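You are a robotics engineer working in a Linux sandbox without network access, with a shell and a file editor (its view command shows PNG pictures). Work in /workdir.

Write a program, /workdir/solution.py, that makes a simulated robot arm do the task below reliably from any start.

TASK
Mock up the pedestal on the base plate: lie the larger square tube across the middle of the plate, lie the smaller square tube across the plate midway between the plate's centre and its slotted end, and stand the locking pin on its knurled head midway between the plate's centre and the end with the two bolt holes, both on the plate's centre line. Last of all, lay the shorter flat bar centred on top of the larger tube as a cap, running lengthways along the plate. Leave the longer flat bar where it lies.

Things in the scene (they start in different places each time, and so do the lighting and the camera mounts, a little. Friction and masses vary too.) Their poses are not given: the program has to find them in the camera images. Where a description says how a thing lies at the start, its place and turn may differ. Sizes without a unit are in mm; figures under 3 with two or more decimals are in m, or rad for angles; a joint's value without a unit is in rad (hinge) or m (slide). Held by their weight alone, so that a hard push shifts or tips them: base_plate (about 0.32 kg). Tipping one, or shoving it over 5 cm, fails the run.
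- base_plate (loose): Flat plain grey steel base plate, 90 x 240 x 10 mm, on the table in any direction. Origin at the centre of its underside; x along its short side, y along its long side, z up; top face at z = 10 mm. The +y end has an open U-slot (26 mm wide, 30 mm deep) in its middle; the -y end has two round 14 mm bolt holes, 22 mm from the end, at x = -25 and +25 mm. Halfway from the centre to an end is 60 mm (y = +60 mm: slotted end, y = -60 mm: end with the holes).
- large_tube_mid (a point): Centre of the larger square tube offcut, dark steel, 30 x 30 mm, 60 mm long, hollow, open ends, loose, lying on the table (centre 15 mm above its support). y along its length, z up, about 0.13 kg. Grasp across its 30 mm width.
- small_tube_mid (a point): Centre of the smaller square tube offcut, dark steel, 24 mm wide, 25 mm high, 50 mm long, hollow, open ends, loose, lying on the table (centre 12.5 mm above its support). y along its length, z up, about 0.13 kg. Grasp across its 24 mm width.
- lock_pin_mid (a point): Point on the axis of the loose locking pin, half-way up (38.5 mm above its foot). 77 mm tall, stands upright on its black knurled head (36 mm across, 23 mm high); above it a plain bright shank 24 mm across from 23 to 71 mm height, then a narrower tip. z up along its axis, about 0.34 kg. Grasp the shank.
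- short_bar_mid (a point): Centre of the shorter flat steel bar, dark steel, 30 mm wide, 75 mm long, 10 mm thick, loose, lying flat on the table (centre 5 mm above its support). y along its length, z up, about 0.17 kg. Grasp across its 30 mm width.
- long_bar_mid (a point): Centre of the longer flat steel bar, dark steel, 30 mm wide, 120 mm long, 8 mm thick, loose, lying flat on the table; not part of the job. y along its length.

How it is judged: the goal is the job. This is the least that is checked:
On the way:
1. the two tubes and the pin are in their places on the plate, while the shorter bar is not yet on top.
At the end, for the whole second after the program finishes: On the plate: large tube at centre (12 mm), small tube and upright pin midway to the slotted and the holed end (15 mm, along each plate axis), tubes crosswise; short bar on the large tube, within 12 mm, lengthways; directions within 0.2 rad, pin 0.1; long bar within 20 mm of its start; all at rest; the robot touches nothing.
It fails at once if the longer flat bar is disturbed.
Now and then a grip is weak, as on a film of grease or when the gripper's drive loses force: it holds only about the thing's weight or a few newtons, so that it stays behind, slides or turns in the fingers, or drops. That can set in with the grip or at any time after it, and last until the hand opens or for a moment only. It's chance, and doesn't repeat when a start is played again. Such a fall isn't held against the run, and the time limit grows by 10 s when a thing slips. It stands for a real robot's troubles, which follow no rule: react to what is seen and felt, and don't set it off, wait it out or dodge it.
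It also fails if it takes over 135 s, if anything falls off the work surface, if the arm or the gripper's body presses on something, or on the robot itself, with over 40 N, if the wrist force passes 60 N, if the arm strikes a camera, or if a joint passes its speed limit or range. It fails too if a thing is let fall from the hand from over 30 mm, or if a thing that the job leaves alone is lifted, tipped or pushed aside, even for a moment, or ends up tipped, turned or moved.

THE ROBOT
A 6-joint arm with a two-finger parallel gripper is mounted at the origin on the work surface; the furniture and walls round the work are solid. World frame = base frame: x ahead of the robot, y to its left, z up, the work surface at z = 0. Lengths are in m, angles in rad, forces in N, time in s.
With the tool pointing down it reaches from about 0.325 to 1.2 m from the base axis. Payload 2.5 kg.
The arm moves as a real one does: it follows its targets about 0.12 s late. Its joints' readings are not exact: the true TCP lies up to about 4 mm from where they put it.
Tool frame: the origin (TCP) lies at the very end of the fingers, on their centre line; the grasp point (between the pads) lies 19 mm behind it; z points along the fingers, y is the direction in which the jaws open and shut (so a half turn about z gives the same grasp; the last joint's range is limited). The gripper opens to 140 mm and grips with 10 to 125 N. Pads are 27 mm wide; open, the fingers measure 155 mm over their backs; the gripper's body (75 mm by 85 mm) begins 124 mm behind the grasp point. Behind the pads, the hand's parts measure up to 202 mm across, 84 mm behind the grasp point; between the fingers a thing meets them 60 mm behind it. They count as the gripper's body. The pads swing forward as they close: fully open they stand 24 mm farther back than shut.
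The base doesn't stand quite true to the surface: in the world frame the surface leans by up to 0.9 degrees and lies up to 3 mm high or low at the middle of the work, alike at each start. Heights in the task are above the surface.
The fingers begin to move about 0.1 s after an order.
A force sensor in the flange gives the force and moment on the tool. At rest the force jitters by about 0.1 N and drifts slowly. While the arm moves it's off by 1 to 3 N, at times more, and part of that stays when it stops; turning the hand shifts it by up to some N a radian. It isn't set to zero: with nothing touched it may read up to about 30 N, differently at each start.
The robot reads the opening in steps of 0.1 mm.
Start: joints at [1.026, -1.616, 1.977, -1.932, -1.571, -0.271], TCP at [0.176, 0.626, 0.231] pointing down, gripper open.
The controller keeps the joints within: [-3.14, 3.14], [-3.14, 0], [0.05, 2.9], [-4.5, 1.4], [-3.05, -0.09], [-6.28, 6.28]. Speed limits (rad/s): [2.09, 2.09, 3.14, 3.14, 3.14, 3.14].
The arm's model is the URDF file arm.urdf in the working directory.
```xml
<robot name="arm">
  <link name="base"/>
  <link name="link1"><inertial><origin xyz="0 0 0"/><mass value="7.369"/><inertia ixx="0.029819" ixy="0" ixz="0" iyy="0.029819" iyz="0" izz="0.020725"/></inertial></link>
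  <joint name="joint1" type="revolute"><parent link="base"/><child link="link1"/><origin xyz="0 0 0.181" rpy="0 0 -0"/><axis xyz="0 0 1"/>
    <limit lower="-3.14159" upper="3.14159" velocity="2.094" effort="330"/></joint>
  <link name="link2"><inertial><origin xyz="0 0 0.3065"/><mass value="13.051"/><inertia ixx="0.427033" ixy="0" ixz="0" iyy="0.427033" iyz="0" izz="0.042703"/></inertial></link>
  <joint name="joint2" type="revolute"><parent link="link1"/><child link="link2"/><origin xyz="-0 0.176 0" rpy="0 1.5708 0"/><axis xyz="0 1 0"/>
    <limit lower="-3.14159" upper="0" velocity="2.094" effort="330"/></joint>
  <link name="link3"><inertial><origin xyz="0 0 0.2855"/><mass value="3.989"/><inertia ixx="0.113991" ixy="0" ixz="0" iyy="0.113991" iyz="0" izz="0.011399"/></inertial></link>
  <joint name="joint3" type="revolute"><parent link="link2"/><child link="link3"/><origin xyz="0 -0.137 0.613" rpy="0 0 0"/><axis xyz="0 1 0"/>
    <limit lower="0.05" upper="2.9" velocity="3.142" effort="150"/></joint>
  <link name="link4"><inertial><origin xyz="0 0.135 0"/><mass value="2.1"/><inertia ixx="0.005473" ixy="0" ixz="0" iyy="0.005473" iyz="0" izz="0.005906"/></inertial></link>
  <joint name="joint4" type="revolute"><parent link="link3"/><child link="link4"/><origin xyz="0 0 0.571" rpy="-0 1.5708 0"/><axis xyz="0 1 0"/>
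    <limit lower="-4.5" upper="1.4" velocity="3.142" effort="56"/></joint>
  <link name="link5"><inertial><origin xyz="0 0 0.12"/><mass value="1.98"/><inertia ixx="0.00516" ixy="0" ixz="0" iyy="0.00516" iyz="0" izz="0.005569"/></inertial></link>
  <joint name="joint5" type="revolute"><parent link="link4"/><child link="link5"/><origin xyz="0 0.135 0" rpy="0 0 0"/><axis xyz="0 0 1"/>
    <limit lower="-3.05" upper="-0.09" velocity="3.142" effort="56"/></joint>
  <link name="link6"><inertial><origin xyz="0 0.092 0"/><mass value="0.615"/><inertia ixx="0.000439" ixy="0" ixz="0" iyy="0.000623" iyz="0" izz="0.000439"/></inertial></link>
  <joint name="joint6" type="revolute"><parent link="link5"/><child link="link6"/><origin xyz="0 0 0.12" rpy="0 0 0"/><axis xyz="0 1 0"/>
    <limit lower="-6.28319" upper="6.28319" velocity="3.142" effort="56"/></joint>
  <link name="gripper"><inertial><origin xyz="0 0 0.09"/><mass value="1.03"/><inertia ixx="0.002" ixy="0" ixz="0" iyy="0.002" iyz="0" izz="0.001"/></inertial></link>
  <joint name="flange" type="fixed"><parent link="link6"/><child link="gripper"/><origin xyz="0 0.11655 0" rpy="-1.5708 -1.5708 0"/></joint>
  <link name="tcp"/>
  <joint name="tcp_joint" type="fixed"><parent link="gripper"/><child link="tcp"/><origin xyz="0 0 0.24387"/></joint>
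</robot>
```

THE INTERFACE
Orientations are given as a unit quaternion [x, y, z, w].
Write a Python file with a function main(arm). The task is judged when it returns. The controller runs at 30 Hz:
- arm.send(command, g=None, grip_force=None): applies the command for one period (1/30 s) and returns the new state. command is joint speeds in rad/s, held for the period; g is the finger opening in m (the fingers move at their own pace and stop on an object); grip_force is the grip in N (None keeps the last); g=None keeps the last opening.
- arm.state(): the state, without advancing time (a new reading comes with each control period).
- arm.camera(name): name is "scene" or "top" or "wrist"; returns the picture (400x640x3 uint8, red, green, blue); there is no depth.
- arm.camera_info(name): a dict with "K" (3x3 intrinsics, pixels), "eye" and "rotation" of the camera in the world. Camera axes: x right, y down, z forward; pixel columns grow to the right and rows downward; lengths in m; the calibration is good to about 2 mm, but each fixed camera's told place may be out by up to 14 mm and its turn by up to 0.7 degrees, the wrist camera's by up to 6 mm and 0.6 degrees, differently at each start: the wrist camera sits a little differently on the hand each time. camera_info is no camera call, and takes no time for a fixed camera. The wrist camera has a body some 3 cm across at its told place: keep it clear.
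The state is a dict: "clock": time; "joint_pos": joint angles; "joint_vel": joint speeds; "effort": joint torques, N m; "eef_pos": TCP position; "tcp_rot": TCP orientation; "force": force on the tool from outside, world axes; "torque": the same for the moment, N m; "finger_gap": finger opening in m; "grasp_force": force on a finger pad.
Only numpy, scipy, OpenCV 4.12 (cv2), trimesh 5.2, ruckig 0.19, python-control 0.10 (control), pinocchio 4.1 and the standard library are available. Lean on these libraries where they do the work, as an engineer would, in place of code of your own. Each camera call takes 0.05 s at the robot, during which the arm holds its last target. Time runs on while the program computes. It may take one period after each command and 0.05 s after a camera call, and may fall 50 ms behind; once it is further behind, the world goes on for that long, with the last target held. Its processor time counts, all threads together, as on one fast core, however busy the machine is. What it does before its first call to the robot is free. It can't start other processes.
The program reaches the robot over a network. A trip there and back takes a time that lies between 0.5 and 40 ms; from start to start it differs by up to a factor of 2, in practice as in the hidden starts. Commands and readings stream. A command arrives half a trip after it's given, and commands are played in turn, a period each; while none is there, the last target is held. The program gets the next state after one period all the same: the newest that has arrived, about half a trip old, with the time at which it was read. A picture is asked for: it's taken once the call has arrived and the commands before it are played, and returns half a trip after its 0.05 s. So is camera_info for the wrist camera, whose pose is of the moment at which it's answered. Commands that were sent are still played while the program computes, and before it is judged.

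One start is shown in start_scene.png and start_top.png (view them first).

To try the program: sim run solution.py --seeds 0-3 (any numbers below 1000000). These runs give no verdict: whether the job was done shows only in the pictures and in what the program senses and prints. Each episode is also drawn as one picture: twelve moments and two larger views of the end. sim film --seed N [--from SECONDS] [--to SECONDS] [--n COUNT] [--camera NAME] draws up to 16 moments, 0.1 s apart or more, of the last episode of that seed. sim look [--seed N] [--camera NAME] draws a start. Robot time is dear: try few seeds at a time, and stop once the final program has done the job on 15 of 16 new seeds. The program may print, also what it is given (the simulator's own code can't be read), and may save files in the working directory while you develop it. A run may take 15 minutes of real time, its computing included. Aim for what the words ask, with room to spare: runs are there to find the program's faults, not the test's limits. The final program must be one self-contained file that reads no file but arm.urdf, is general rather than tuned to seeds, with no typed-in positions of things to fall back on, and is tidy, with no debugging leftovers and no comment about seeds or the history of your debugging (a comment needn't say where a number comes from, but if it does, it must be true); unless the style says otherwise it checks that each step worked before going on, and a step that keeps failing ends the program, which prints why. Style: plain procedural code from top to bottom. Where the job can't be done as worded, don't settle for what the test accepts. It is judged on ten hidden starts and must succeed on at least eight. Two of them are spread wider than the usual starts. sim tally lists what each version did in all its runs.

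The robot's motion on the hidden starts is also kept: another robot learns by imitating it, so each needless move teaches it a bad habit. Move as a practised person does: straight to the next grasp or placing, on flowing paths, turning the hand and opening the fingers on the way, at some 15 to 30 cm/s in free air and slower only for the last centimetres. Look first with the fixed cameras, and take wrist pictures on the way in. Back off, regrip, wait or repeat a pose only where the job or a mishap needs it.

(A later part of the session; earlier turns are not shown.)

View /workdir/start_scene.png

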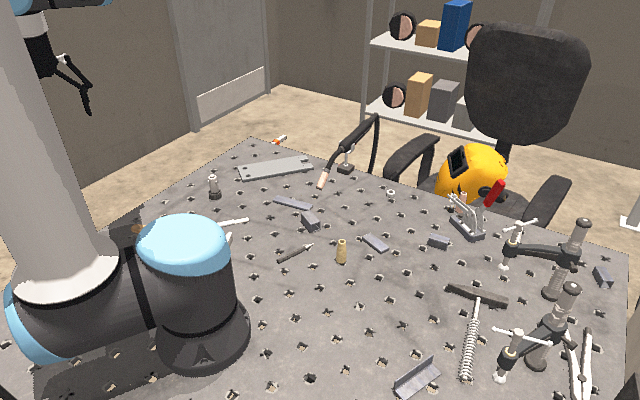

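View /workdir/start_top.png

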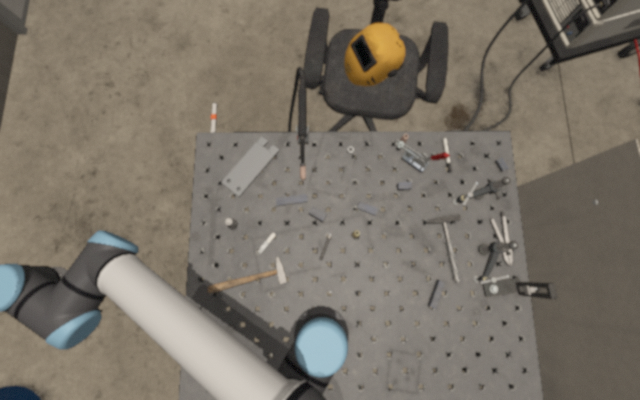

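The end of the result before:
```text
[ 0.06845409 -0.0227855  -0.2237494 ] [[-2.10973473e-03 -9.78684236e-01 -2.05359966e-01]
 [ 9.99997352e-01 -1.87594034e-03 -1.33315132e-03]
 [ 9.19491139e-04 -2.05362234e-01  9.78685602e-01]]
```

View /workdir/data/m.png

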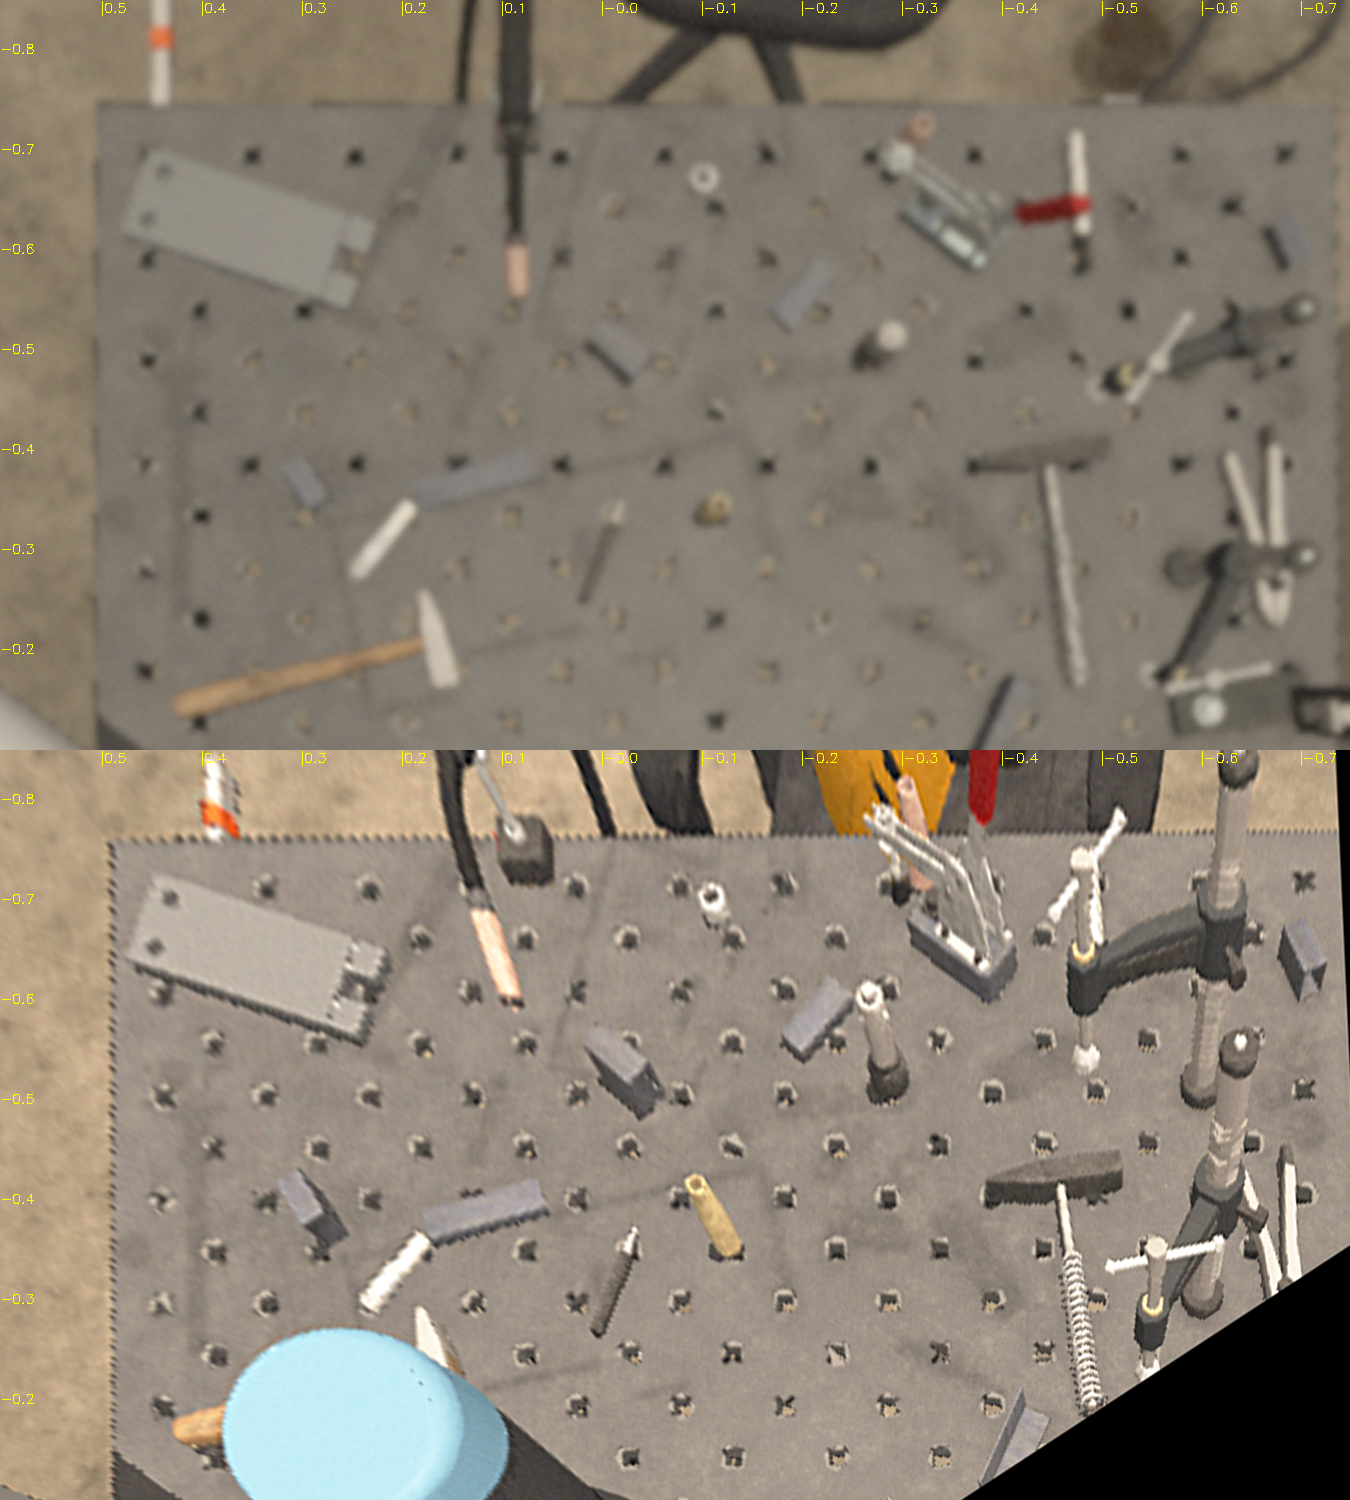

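```bash
cd /workdir; cat > dev/rig.py <<'E'
import numpy as np, cv2, pickle, time, os, pinocchio as pin
from scipy.spatial.transform import Rotation as Ro
M=pin.buildModelFromUrdf('arm.urdf');D=M.createData();F=M.getFrameId('tcp')
def Rd(a): return Ro.from_euler('z',a).as_matrix()@np.diag([1.,-1,-1])
def ik(p,q):
    for _ in range(4):
        J=pin.computeFrameJacobian(M,D,q,F,pin.LOCAL_WORLD_ALIGNED);pin.framesForwardKinematics(M,D,q);T=D.oMf[F]
        q=q+np.linalg.solve(J,np.r_[p[:3]-T.translation,pin.log3(Rd(p[3])@T.rotation.T)])
    return q
class G: pass
def init(arm):
    s=arm.state();G.arm=arm;G.q=s['joint_pos'].copy();R=Ro.from_quat(s['tcp_rot']).as_matrix();G.p=np.r_[s['eef_pos'],np.arctan2(R[1,0],R[0,0])];G.log=[];G.shots=[]
def go(p,g=None,f=None):
    q=ik(p,G.q);s=G.arm.send((q-G.q)*30,g,f);G.q=q;G.p=np.array(p);G.log.append((G.p,q,s));return s
def move(p,T,g=None,shots=()):
    p0=G.p.copy();n=int(T*30)
    for i in range(1,n+1):
        u=i/n;s=go(p0+(np.array(p)-p0)*u**3*(10-15*u+6*u*u),g)
        if i in shots: shot()
def wait(n,g=None):
    for i in range(n): s=go(G.p,g)
    return s
def shot(n='wrist'):
    a=G.arm.state();im=G.arm.camera(n);b=G.arm.state();inf=G.arm.camera_info(n);c=G.arm.state()
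    G.shots.append((n,im,inf,a,b,c))
def save(tag):
    i=len([f for f in os.listdir('data') if f.startswith(tag)]);pickle.dump((G.log,G.shots),open(f'data/{tag}{i}.pkl','wb'))
E
cat > dev/body1.py <<'E'
def main(arm):
    init(arm);shot('scene');shot('top');print(G.p)
    move([0.45,0.35,0.23,0],2.5,shots=(40,));wait(8);shot()
    move([0.42,0.0,0.23,0],2,shots=(30,));wait(8);shot()
    move([0.45,-0.23,0.23,0],1.5);wait(8);shot()
    move([0.55,-0.21,0.13,0.9],1.5,0.07);wait(8);shot()
    move([0.49,-0.02,0.13,-0.8],2,0.06);wait(8);shot()
    move([0.49,-0.02,0.06,-0.8],1,0.06);wait(8);shot()
    move([0.49,-0.02,0.15,0],1,0.03);wait(8);shot()
    for x,y in [(0.36,-0.25),(0.62,-0.1),(0.46,0.08),(0.34,0.39),(0.5,0.42),(0.61,0.19)]:
        move([G.p[0],G.p[1],0.15,0],0.8,0.03);move([x,y,0.15,0],1.6);move([x,y,0.018,0],1.0);s=wait(8);f0=s['force'][2]
        while G.p[2]>-0.02:
            s=go(G.p-[0,0,0.0003,0])
            if s['force'][2]-f0>3: break
        print(x,y,s['eef_pos'],G.p[2],s['force'][2]-f0,s['finger_gap'])
    move([G.p[0],G.p[1],0.15,0],0.8,0.0);wait(8);shot()
    save('cal')
E
cat dev/rig.py dev/body1.py > dev/cal.py; sim run dev/cal.py --seeds 0
```

```text
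seed 0: ran (48.93 s, 0.05 s of it while the program computed)
  peaks (forces smoothed over 0.04 s; joint_speed as a share of its limit): {'wrist_N': 50.24, 'joint_speed': 0.58}
  printed:
    [0.17576263 0.62579282 0.23120799 1.29700939]
    0.36 -0.25 [ 0.36139528 -0.25205598  0.01963427] 0.01679999999999998 5.1884984670910015 0.030000000000000002
    0.62 -0.1 [ 0.62001732 -0.10001992  0.00136949] 0.0002999999999999808 9.11096117601468 0.030000000000000002
    0.46 0.08 [0.46009794 0.07996322 0.00893032] 0.007799999999999979 7.5501782130034805 0.030000000000000002
    0.34 0.39 [ 0.34006587  0.39002396 -0.00339034] -0.004500000000000019 17.813653727153557 0.030000000000000002
    0.5 0.42 [ 0.50000928  0.42000832 -0.00343544] -0.004500000000000019 6.861554130913788 0.030000000000000002
    0.61 0.19 [ 0.61009602  0.18997484 -0.00152829] -0.002700000000000019 16.61994345510071 0.030000000000000002
seed 0 drawn, picture: /workdir/pics/film_3_0.png
1 run
```

```bash
cd /workdir; python3 -c "
import cv2,numpy as np,pickle
log,sh=pickle.load(open('data/cal0.pkl','rb'))
w=[s[1][...,::-1] for s in sh[2:]]
print(len(w))
for s in sh: print(s[0],[round(k['clock'],3) for k in s[3:]],s[2]['eye'])
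cv2.imwrite('data/m.png',np.vstack([np.hstack(w[i:i+2]) for i in range(0,10,2)]))
for p,q,s in log[30:55]+log[-330:-20:3]: print(round(s['clock'],3),p.round(4),s['eef_pos'].round(4),s['force'].round(1),s['finger_gap'])
"
```

View /workdir/data/m.png

View /workdir/pics/film_3_0.png

```text
10
scene [0.0, 0.05, 0.05] [-0.34297409 -0.52264367  0.77074626]
top [0.05, 0.1, 0.1] [0.23640849 0.05027068 1.34950603]
wrist [1.433, 1.483, 1.483] [0.3580945  0.54365019 0.45440196]
wrist [2.917, 2.967, 2.967] [0.51845839 0.37278836 0.45376158]
wrist [3.967, 4.025, 4.025] [0.50550376 0.21702735 0.4539067 ]
wrist [5.292, 5.342, 5.342] [0.48846816 0.02277877 0.45374734]
wrist [7.108, 7.158, 7.158] [ 0.51845899 -0.20721903  0.45375601]
wrist [8.925, 8.975, 8.975] [ 0.57471202 -0.1422146   0.35375587]
wrist [11.242, 11.292, 11.292] [ 0.55404475 -0.05322826  0.35376366]
wrist [12.558, 12.608, 12.608] [ 0.55404212 -0.05323271  0.28375582]
wrist [13.875, 13.933, 13.933] [0.55846358 0.00277802 0.37376617]
wrist [47.533, 47.583, 47.583] [0.67846198 0.21279061 0.37378439]
1.133 [0.2692 0.5318 0.2308 0.8551] [0.248  0.5534 0.2309] [  6.5  10.3 -15.8] 0.14
1.167 [0.2757 0.5253 0.2308 0.8243] [0.254  0.5474 0.2309] [  6.5   8.9 -16.4] 0.14
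1.2 [0.2823 0.5186 0.2307 0.793 ] [0.2601 0.5413 0.2309] [  7.4  10.5 -16.1] 0.14
1.233 [0.289  0.5119 0.2307 0.7613] [0.2664 0.535  0.2309] [  6.2   9.6 -15.7] 0.14
1.267 [0.2958 0.5051 0.2307 0.7293] [0.2729 0.5286 0.2309] [  5.5   9.2 -15.5] 0.14
1.3 [0.3026 0.4982 0.2306 0.6971] [0.2794 0.522  0.2309] [  4.4   8.4 -15.8] 0.14
1.333 [0.3095 0.4913 0.2306 0.6647] [0.286  0.5153 0.2308] [  4.6   9.1 -16. ] 0.14
1.367 [0.3163 0.4844 0.2306 0.6323] [0.2927 0.5086 0.2308] [  6.5  11.3 -16.6] 0.14
1.4 [0.3232 0.4776 0.2306 0.5999] [0.2995 0.5018 0.2307] [  6.8  10.6 -16.2] 0.14
1.433 [0.33   0.4707 0.2305 0.5677] [0.3063 0.4949 0.2307] [  7.6   6.8 -16.1] 0.14
1.517 [0.3367 0.4639 0.2305 0.5357] [0.3218 0.4793 0.2306] [ 10.8   6.6 -15.8] 0.14
1.55 [0.3434 0.4572 0.2305 0.504 ] [0.326  0.4751 0.2306] [  6.3   9.4 -15.2] 0.14
1.583 [0.3501 0.4505 0.2304 0.4727] [0.3304 0.4705 0.2306] [  6.   10.  -14.8] 0.14
1.617 [0.3566 0.444  0.2304 0.4419] [0.3356 0.4653 0.2306] [  6.1   9.7 -14.4] 0.14
1.65 [0.3629 0.4375 0.2304 0.4117] [0.3413 0.4596 0.2305] [  7.4   9.2 -13.9] 0.14
1.683 [0.3692 0.4313 0.2304 0.3822] [0.3474 0.4535 0.2305] [  6.9   7.5 -15.8] 0.14
1.717 [0.3753 0.4251 0.2303 0.3534] [0.3536 0.4473 0.2305] [  8.4   9.4 -15.7] 0.14
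1.75 [0.3812 0.4192 0.2303 0.3254] [0.3599 0.441  0.2305] [  7.6   8.4 -15.9] 0.14
1.783 [0.3869 0.4134 0.2303 0.2983] [0.3661 0.4348 0.2304] [  5.5   7.9 -16.1] 0.14
1.817 [0.3924 0.4079 0.2303 0.2722] [0.3722 0.4286 0.2304] [  7.7   7.3 -16.6] 0.14
1.85 [0.3978 0.4025 0.2302 0.2471] [0.3781 0.4226 0.2304] [  9.2   6.2 -16.2] 0.14
1.883 [0.4028 0.3974 0.2302 0.2231] [0.3839 0.4168 0.2303] [  9.    6.1 -16. ] 0.14
1.917 [0.4077 0.3926 0.2302 0.2002] [0.3895 0.4112 0.2303] [  9.7   6.3 -14.8] 0.14
1.95 [0.4123 0.388  0.2302 0.1785] [0.3949 0.4057 0.2303] [ 10.3   6.2 -16.2] 0.14
1.983 [0.4166 0.3836 0.2301 0.1581] [0.4001 0.4005 0.2303] [  8.4   5.5 -15.3] 0.14
36.567 [0.4985 0.4197 0.15   0.    ] [0.4927 0.4186 0.1501] [  8.8   5.4 -15.1] 0.030000000000000002
36.667 [0.4999 0.42   0.15   0.    ] [0.4974 0.4195 0.15  ] [  8.6   4.9 -15.8] 0.030000000000000002
36.767 [0.5  0.42 0.15 0.  ] [0.4995 0.4199 0.15  ] [  8.2   4.9 -15.3] 0.030000000000000002
36.867 [0.5    0.42   0.1475 0.    ] [0.4999 0.42   0.1498] [  8.    4.7 -14.9] 0.030000000000000002
36.967 [0.5    0.42   0.1386 0.    ] [0.5002 0.4201 0.1475] [  8.6   5.2 -14.2] 0.030000000000000002
37.067 [0.5    0.42   0.1223 0.    ] [0.5003 0.4202 0.1395] [  8.8   4.2 -13.6] 0.030000000000000002
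37.167 [0.5    0.42   0.1003 0.    ] [0.5004 0.4202 0.1245] [  8.3   4.6 -14.3] 0.030000000000000002
37.267 [0.5    0.42   0.0758 0.    ] [0.5004 0.4202 0.1037] [  9.3   4.7 -13.2] 0.030000000000000002
37.367 [0.5    0.42   0.0525 0.    ] [0.5003 0.4202 0.0799] [  9.3   6.  -13.2] 0.030000000000000002
37.467 [0.5    0.42   0.0341 0.    ] [0.5001 0.42   0.0567] [  7.7   4.5 -17.4] 0.030000000000000002
37.567 [0.5    0.42   0.0227 0.    ] [0.4999 0.4199 0.0377] [  8.8   4.4 -17. ] 0.030000000000000002
37.667 [0.5    0.42   0.0184 0.    ] [0.4998 0.4199 0.0253] [  8.6   4.4 -15.5] 0.030000000000000002
37.767 [0.5   0.42  0.018 0.   ] [0.4997 0.4198 0.0195] [  8.3   4.3 -15.7] 0.030000000000000002
37.867 [0.5   0.42  0.018 0.   ] [0.4998 0.4199 0.0181] [  8.4   4.9 -14.9] 0.030000000000000002
37.967 [0.5   0.42  0.018 0.   ] [0.5   0.42  0.018] [  8.5   4.9 -14.9] 0.030000000000000002
38.067 [0.5    0.42   0.0174 0.    ] [0.5   0.42  0.018] [  8.5   5.2 -14.8] 0.030000000000000002
38.167 [0.5    0.42   0.0165 0.    ] [0.5    0.42   0.0175] [  8.5   4.9 -14.6] 0.030000000000000002
38.267 [0.5    0.42   0.0156 0.    ] [0.5    0.42   0.0167] [  8.9   4.9 -15.1] 0.030000000000000002
38.367 [0.5    0.42   0.0147 0.    ] [0.5    0.42   0.0158] [  9.    4.6 -14.5] 0.030000000000000002
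38.467 [0.5    0.42   0.0138 0.    ] [0.5    0.42   0.0149] [  8.8   4.7 -14.7] 0.030000000000000002
38.567 [0.5    0.42   0.0129 0.    ] [0.5   0.42  0.014] [  8.8   5.2 -14.6] 0.030000000000000002
38.667 [0.5   0.42  0.012 0.   ] [0.5    0.42   0.0131] [  8.6   5.1 -15.3] 0.030000000000000002
38.767 [0.5    0.42   0.0111 0.    ] [0.5    0.42   0.0122] [  9.1   4.9 -14.9] 0.030000000000000002
38.867 [0.5    0.42   0.0102 0.    ] [0.5    0.42   0.0113] [  8.6   5.1 -14.9] 0.030000000000000002
38.967 [0.5    0.42   0.0093 0.    ] [0.5    0.42   0.0104] [  9.    5.4 -15. ] 0.030000000000000002
39.067 [0.5    0.42   0.0084 0.    ] [0.5    0.42   0.0095] [  8.6   5.4 -14.8] 0.030000000000000002
39.167 [0.5    0.42   0.0075 0.    ] [0.5    0.42   0.0086] [  8.2   5.7 -15. ] 0.030000000000000002
39.267 [0.5    0.42   0.0066 0.    ] [0.5    0.42   0.0077] [  8.4   5.3 -15.3] 0.030000000000000002
39.367 [0.5    0.42   0.0057 0.    ] [0.5    0.42   0.0068] [  8.4   5.2 -14.8] 0.030000000000000002
39.467 [0.5    0.42   0.0048 0.    ] [0.5    0.42   0.0059] [  8.3   5.2 -14.8] 0.030000000000000002
39.567 [0.5    0.42   0.0039 0.    ] [0.5   0.42  0.005] [  8.5   5.3 -15. ] 0.030000000000000002
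39.667 [0.5   0.42  0.003 0.   ] [0.5    0.42   0.0041] [  8.5   5.1 -14.6] 0.030000000000000002
39.767 [0.5    0.42   0.0021 0.    ] [0.5    0.42   0.0032] [  8.5   5.  -14.8] 0.030000000000000002
39.867 [0.5    0.42   0.0012 0.    ] [0.5    0.42   0.0023] [  8.7   5.  -14.7] 0.030000000000000002
39.967 [5.0e-01 4.2e-01 3.0e-04 0.0e+00] [0.5    0.42   0.0014] [  8.5   5.2 -14.9] 0.030000000000000002
40.067 [ 0.5     0.42   -0.0006  0.    ] [0.5    0.42   0.0005] [  8.4   5.1 -15.3] 0.030000000000000002
40.167 [ 0.5     0.42   -0.0015  0.    ] [ 5.0e-01  4.2e-01 -4.0e-04] [  8.8   5.3 -14.9] 0.030000000000000002
40.267 [ 0.5     0.42   -0.0024  0.    ] [ 0.5     0.42   -0.0013] [  8.3   5.1 -14.8] 0.030000000000000002
40.367 [ 0.5     0.42   -0.0033  0.    ] [ 0.5     0.42   -0.0022] [  8.6   5.1 -14.8] 0.030000000000000002
40.467 [ 0.5     0.42   -0.0042  0.    ] [ 0.5     0.42   -0.0031] [  8.9   5.4 -14.9] 0.030000000000000002
40.567 [ 0.5     0.42   -0.0037  0.    ] [ 0.5002  0.4201 -0.0036] [-3.9 -0.5 13.4] 0.030000000000000002
40.667 [0.5    0.42   0.0055 0.    ] [ 0.4999  0.42   -0.0029] [  8.8   4.7 -16.4] 0.030000000000000002
40.767 [0.5    0.42   0.0279 0.    ] [0.4995 0.4198 0.005 ] [  8.6   5.  -18.1] 0.030000000000000002
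40.867 [0.5    0.42   0.0607 0.    ] [0.4996 0.4197 0.025 ] [  8.3   4.9 -17.7] 0.030000000000000002
40.967 [0.5    0.42   0.0964 0.    ] [0.4999 0.4199 0.0555] [  9.3   3.4 -17.2] 0.030000000000000002
41.067 [0.5    0.42   0.1265 0.    ] [0.5004 0.4202 0.09  ] [  8.    4.2 -14.7] 0.030000000000000002
41.167 [0.5    0.42   0.1445 0.    ] [0.5007 0.4204 0.1205] [  8.6   4.9 -14.2] 0.030000000000000002
41.267 [0.5    0.42   0.1499 0.    ] [0.5007 0.4204 0.1405] [  9.4   4.3 -13.9] 0.030000000000000002
41.367 [0.5001 0.4198 0.15   0.    ] [0.5005 0.4203 0.1485] [  8.7   5.2 -15.3] 0.030000000000000002
41.467 [0.5011 0.4178 0.15   0.    ] [0.5003 0.4198 0.15  ] [  8.8   5.3 -15.9] 0.030000000000000002
41.567 [0.5039 0.4118 0.15   0.    ] [0.5011 0.4178 0.15  ] [  8.5   5.4 -15.3] 0.030000000000000002
41.667 [0.5091 0.401  0.15   0.    ] [0.5037 0.4123 0.15  ] [  8.2   5.8 -15.5] 0.030000000000000002
41.767 [0.5167 0.385  0.15   0.    ] [0.5085 0.4022 0.15  ] [  7.5   6.9 -15.1] 0.030000000000000002
41.867 [0.5266 0.3644 0.15   0.    ] [0.5158 0.3871 0.15  ] [  7.2   5.9 -14. ] 0.030000000000000002
41.967 [0.5381 0.3403 0.15   0.    ] [0.5253 0.3675 0.15  ] [  7.8   4.7 -16.4] 0.030000000000000002
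42.067 [0.5507 0.314  0.15   0.    ] [0.5365 0.3441 0.15  ] [ 10.1   6.9 -14.4] 0.030000000000000002
42.167 [0.5636 0.2871 0.15   0.    ] [0.5489 0.3184 0.15  ] [  8.9   4.4 -15. ] 0.030000000000000002
42.267 [0.5759 0.2614 0.15   0.    ] [0.5616 0.2918 0.15  ] [  9.4   4.7 -14. ] 0.030000000000000002
42.367 [0.5869 0.2383 0.15   0.    ] [0.5739 0.2661 0.15  ] [  9.2   4.9 -15.5] 0.030000000000000002
42.467 [0.5961 0.2191 0.15   0.    ] [0.5851 0.2427 0.15  ] [  7.8   3.5 -16.9] 0.030000000000000002
42.567 [0.6029 0.2048 0.15   0.    ] [0.5944 0.223  0.15  ] [  7.2   3.8 -15.6] 0.030000000000000002
42.667 [0.6073 0.1957 0.15   0.    ] [0.6016 0.2079 0.15  ] [  9.7   3.7 -15.2] 0.030000000000000002
42.767 [0.6094 0.1912 0.15   0.    ] [0.6064 0.1978 0.15  ] [  9.3   4.5 -15.7] 0.030000000000000002
42.867 [0.61 0.19 0.15 0.  ] [0.6089 0.1924 0.15  ] [  9.3   5.2 -15.8] 0.030000000000000002
42.967 [0.61   0.19   0.1496 0.    ] [0.6098 0.1904 0.15  ] [  8.5   5.4 -15.4] 0.030000000000000002
43.067 [0.61   0.19   0.1453 0.    ] [0.6101 0.1901 0.1495] [  8.5   5.5 -14.5] 0.030000000000000002
43.167 [0.61   0.19   0.1339 0.    ] [0.6103 0.19   0.1456] [  9.3   6.  -14.1] 0.030000000000000002
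43.267 [0.61   0.19   0.1155 0.    ] [0.6104 0.19   0.1352] [  9.1   4.2 -13.6] 0.030000000000000002
43.367 [0.61   0.19   0.0922 0.    ] [0.6105 0.19   0.1181] [  8.9   5.7 -14.3] 0.030000000000000002
43.467 [0.61   0.19   0.0677 0.    ] [0.6105 0.19   0.096 ] [  9.5   4.4 -15.2] 0.030000000000000002
43.567 [0.61   0.19   0.0457 0.    ] [0.6103 0.19   0.0719] [  9.9   5.5 -16.3] 0.030000000000000002
43.667 [0.61   0.19   0.0294 0.    ] [0.61   0.19   0.0498] [ 10.2   3.7 -15.5] 0.030000000000000002
43.767 [0.61   0.19   0.0205 0.    ] [0.6098 0.19   0.0327] [  8.9   4.4 -15.1] 0.030000000000000002
43.867 [0.61  0.19  0.018 0.   ] [0.6097 0.19   0.0227] [  8.2   4.  -15.8] 0.030000000000000002
43.967 [0.61  0.19  0.018 0.   ] [0.6097 0.19   0.0187] [  8.7   4.9 -14.9] 0.030000000000000002
44.067 [0.61  0.19  0.018 0.   ] [0.6099 0.19   0.018 ] [  8.8   4.6 -15. ] 0.030000000000000002
44.167 [0.61  0.19  0.018 0.   ] [0.61  0.19  0.018] [  8.9   4.8 -14.9] 0.030000000000000002
44.267 [0.61   0.19   0.0171 0.    ] [0.61   0.19   0.0179] [  8.7   4.7 -14.9] 0.030000000000000002
44.367 [0.61   0.19   0.0162 0.    ] [0.61   0.19   0.0172] [  8.2   4.8 -15.2] 0.030000000000000002
44.467 [0.61   0.19   0.0153 0.    ] [0.61   0.19   0.0164] [  8.6   5.  -15.1] 0.030000000000000002
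44.567 [0.61   0.19   0.0144 0.    ] [0.61   0.19   0.0155] [  8.5   5.1 -15.1] 0.030000000000000002
44.667 [0.61   0.19   0.0135 0.    ] [0.61   0.19   0.0146] [  8.8   4.8 -14.7] 0.030000000000000002
44.767 [0.61   0.19   0.0126 0.    ] [0.61   0.19   0.0137] [  8.5   5.  -15. ] 0.030000000000000002
44.867 [0.61   0.19   0.0117 0.    ] [0.61   0.19   0.0128] [  8.5   4.8 -15.1] 0.030000000000000002
44.967 [0.61   0.19   0.0108 0.    ] [0.61   0.19   0.0119] [  8.9   4.8 -15.5] 0.030000000000000002
45.067 [0.61   0.19   0.0099 0.    ] [0.61  0.19  0.011] [  8.8   4.7 -14.8] 0.030000000000000002
45.167 [0.61  0.19  0.009 0.   ] [0.61   0.19   0.0101] [  8.5   4.5 -15.1] 0.030000000000000002
45.267 [0.61   0.19   0.0081 0.    ] [0.61   0.19   0.0092] [  8.5   5.  -14.9] 0.030000000000000002
45.367 [0.61   0.19   0.0072 0.    ] [0.61   0.19   0.0083] [  8.8   4.7 -15.4] 0.030000000000000002
45.467 [0.61   0.19   0.0063 0.    ] [0.61   0.19   0.0074] [  8.4   4.6 -15.1] 0.030000000000000002
45.567 [0.61   0.19   0.0054 0.    ] [0.61   0.19   0.0065] [  8.4   4.5 -14.8] 0.030000000000000002
45.667 [0.61   0.19   0.0045 0.    ] [0.61   0.19   0.0056] [  8.2   5.  -15.1] 0.030000000000000002
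45.767 [0.61   0.19   0.0036 0.    ] [0.61   0.19   0.0047] [  8.3   5.2 -14.8] 0.030000000000000002
45.867 [0.61   0.19   0.0027 0.    ] [0.61   0.19   0.0038] [  8.7   4.9 -15. ] 0.030000000000000002
45.967 [0.61   0.19   0.0018 0.    ] [0.61   0.19   0.0029] [  8.7   4.9 -15. ] 0.030000000000000002
46.067 [0.61   0.19   0.0009 0.    ] [0.61  0.19  0.002] [  8.6   5.  -15.1] 0.030000000000000002
46.167 [ 0.61  0.19 -0.    0.  ] [0.61   0.19   0.0011] [  8.6   5.  -14.7] 0.030000000000000002
46.267 [ 0.61    0.19   -0.0009  0.    ] [6.1e-01 1.9e-01 2.0e-04] [  8.8   4.7 -14.9] 0.030000000000000002
46.367 [ 0.61    0.19   -0.0018  0.    ] [ 0.61    0.19   -0.0007] [  8.5   5.1 -15.2] 0.030000000000000002
46.467 [ 0.61    0.19   -0.0027  0.    ] [ 0.6101  0.19   -0.0015] [1.  4.2 1.7] 0.030000000000000002
46.567 [ 6.1e-01  1.9e-01 -2.0e-04  0.0e+00] [ 0.6102  0.1899 -0.0016] [-8.1  3.6 16.5] 0.030000000000000002
46.667 [0.61   0.19   0.0131 0.    ] [6.099e-01 1.898e-01 5.000e-04] [  7.9   5.8 -17.2] 0.0077
46.767 [0.61   0.19   0.0393 0.    ] [0.6094 0.1899 0.0119] [  7.4   5.9 -16.4] 0.0
46.867 [0.61   0.19   0.0736 0.    ] [0.6096 0.1899 0.0356] [  8.7   7.3 -18. ] 0.0
```

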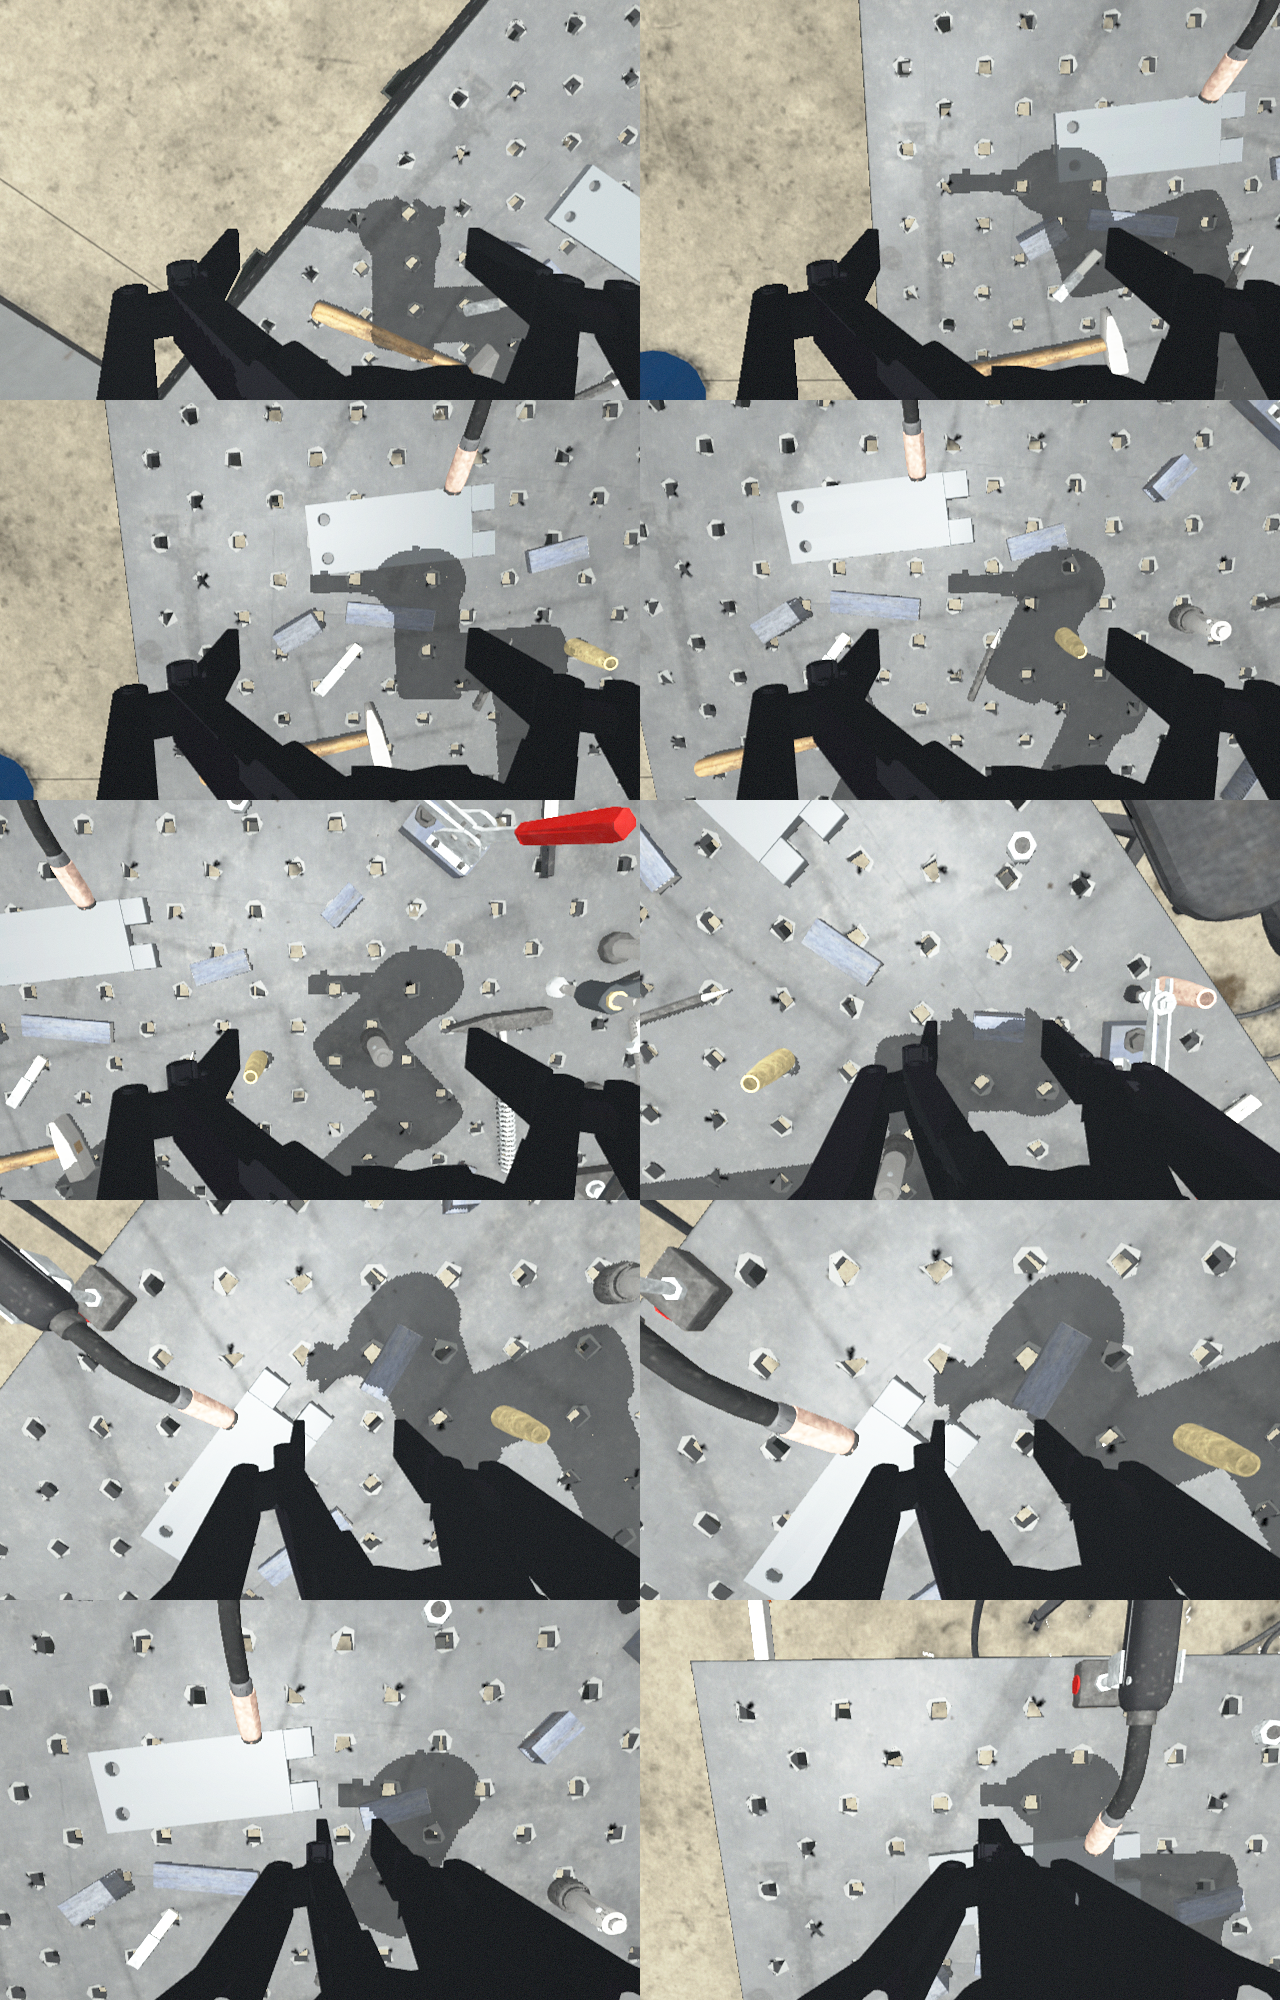

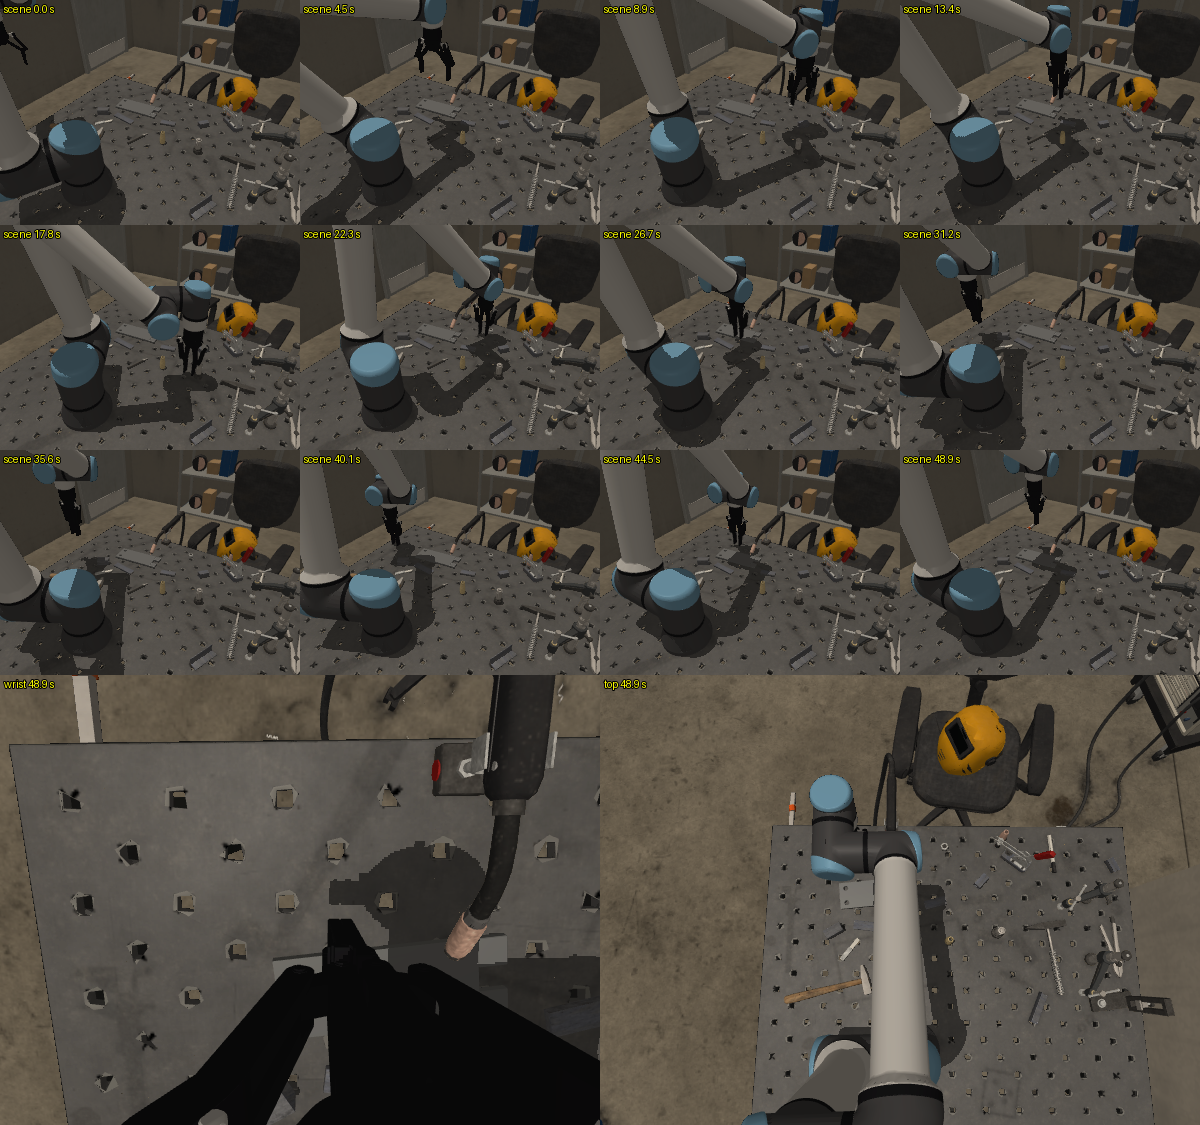

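```bash
cd /workdir; cat > dev/body2.py <<'E'
def main(arm):
    init(arm);shot('wrist');shot('scene');shot('top');shot('scene');shot('top')
    move([0.45,0.3,0.23,0],1.7);wait(8);shot()
    move([0.44,-0.12,0.23,0],1.7);wait(8);shot()
    if TOUCH:
        move([0.25,-0.26,0.15,0],1.2,0.03);move([0.25,-0.26,0.009,0],0.9);s=wait(8);f0=s['force'][2]
        while G.p[2]>-0.02:
            s=go(G.p-[0,0,0.00025,0])
            if s['force'][2]-f0>2: break
        print(s['eef_pos'],G.p[2],s['force'][2]-f0,s['finger_gap'])
        go(np.r_[s['eef_pos']+[0,0,0.0005],0]);wait(6)
    k='%05d'%(abs(G.shots[1][2]['eye'][0])*1e5);print(k)
    pickle.dump((G.log,G.shots),open(f'data/sw_{k}.pkl','wb'))
E
(cat dev/rig.py dev/body2.py; echo TOUCH=1) > dev/cal.py; sim run dev/cal.py --seeds 1-6 | grep -v drawn;  (cat dev/rig.py dev/body2.py; echo TOUCH=0) > dev/cal.py; sim run dev/cal.py --seeds 7-20 | grep -v -e drawn -e peaks -e printed
```

```text
seed 1: ran (9.19 s)
  peaks (forces smoothed over 0.04 s; joint_speed as a share of its limit): {'wrist_N': 19.11, 'joint_speed': 0.51}
  printed:
    [ 0.25001601 -0.26012833  0.00247137] 0.0015000000000000018 10.772644398995729 0.030000000000000002
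    32335
seed 2: ran (9.19 s)
  peaks (forces smoothed over 0.04 s; joint_speed as a share of its limit): {'wrist_N': 18.99, 'joint_speed': 0.51}
  printed:
    [ 0.25001694 -0.26012715  0.00246967] 0.0015000000000000018 10.243730487618961 0.030000000000000002
    35020
seed 3: ran (9.19 s)
  peaks (forces smoothed over 0.04 s; joint_speed as a share of its limit): {'wrist_N': 19.15, 'joint_speed': 0.51}
  printed:
    [ 0.25001128 -0.26013643  0.00247504] 0.0015000000000000018 10.022831029839596 0.030000000000000002
    33803
seed 4: ran (9.19 s)
  peaks (forces smoothed over 0.04 s; joint_speed as a share of its limit): {'wrist_N': 19.0, 'joint_speed': 0.51}
  printed:
    [ 0.25002015 -0.26012839  0.00246785] 0.0015000000000000018 10.216482137718259 0.030000000000000002
    33235
seed 5: ran (9.19 s)
  peaks (forces smoothed over 0.04 s; joint_speed as a share of its limit): {'wrist_N': 19.22, 'joint_speed': 0.51}
  printed:
    [ 0.25001209 -0.26011951  0.00246308] 0.0015000000000000018 10.238949122426781 0.030000000000000002
    33225
seed 6: ran (9.19 s)
  peaks (forces smoothed over 0.04 s; joint_speed as a share of its limit): {'wrist_N': 19.19, 'joint_speed': 0.51}
  printed:
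    [ 0.25002329 -0.26013392  0.00247701] 0.0015000000000000018 11.124571620148235 0.030000000000000002
    32330
6 run
seed 7: ran (5.59 s)
    35906
seed 8: ran (5.59 s)
    35320
seed 9: ran (5.59 s)
    35133
seed 10: ran (5.59 s)
    35625
seed 11: ran (5.59 s)
    35709
seed 12: ran (5.59 s)
    32813
seed 13: ran (5.59 s)
    34235
seed 14: ran (5.59 s)
    33968
seed 15: ran (5.59 s)
    36424
seed 16: ran (5.59 s)
    34401
seed 17: ran (5.59 s)
    33085
seed 18: ran (5.59 s)
    33555
seed 19: ran (5.59 s)
    34015
seed 20: ran (5.59 s)
    35557
14 run
```

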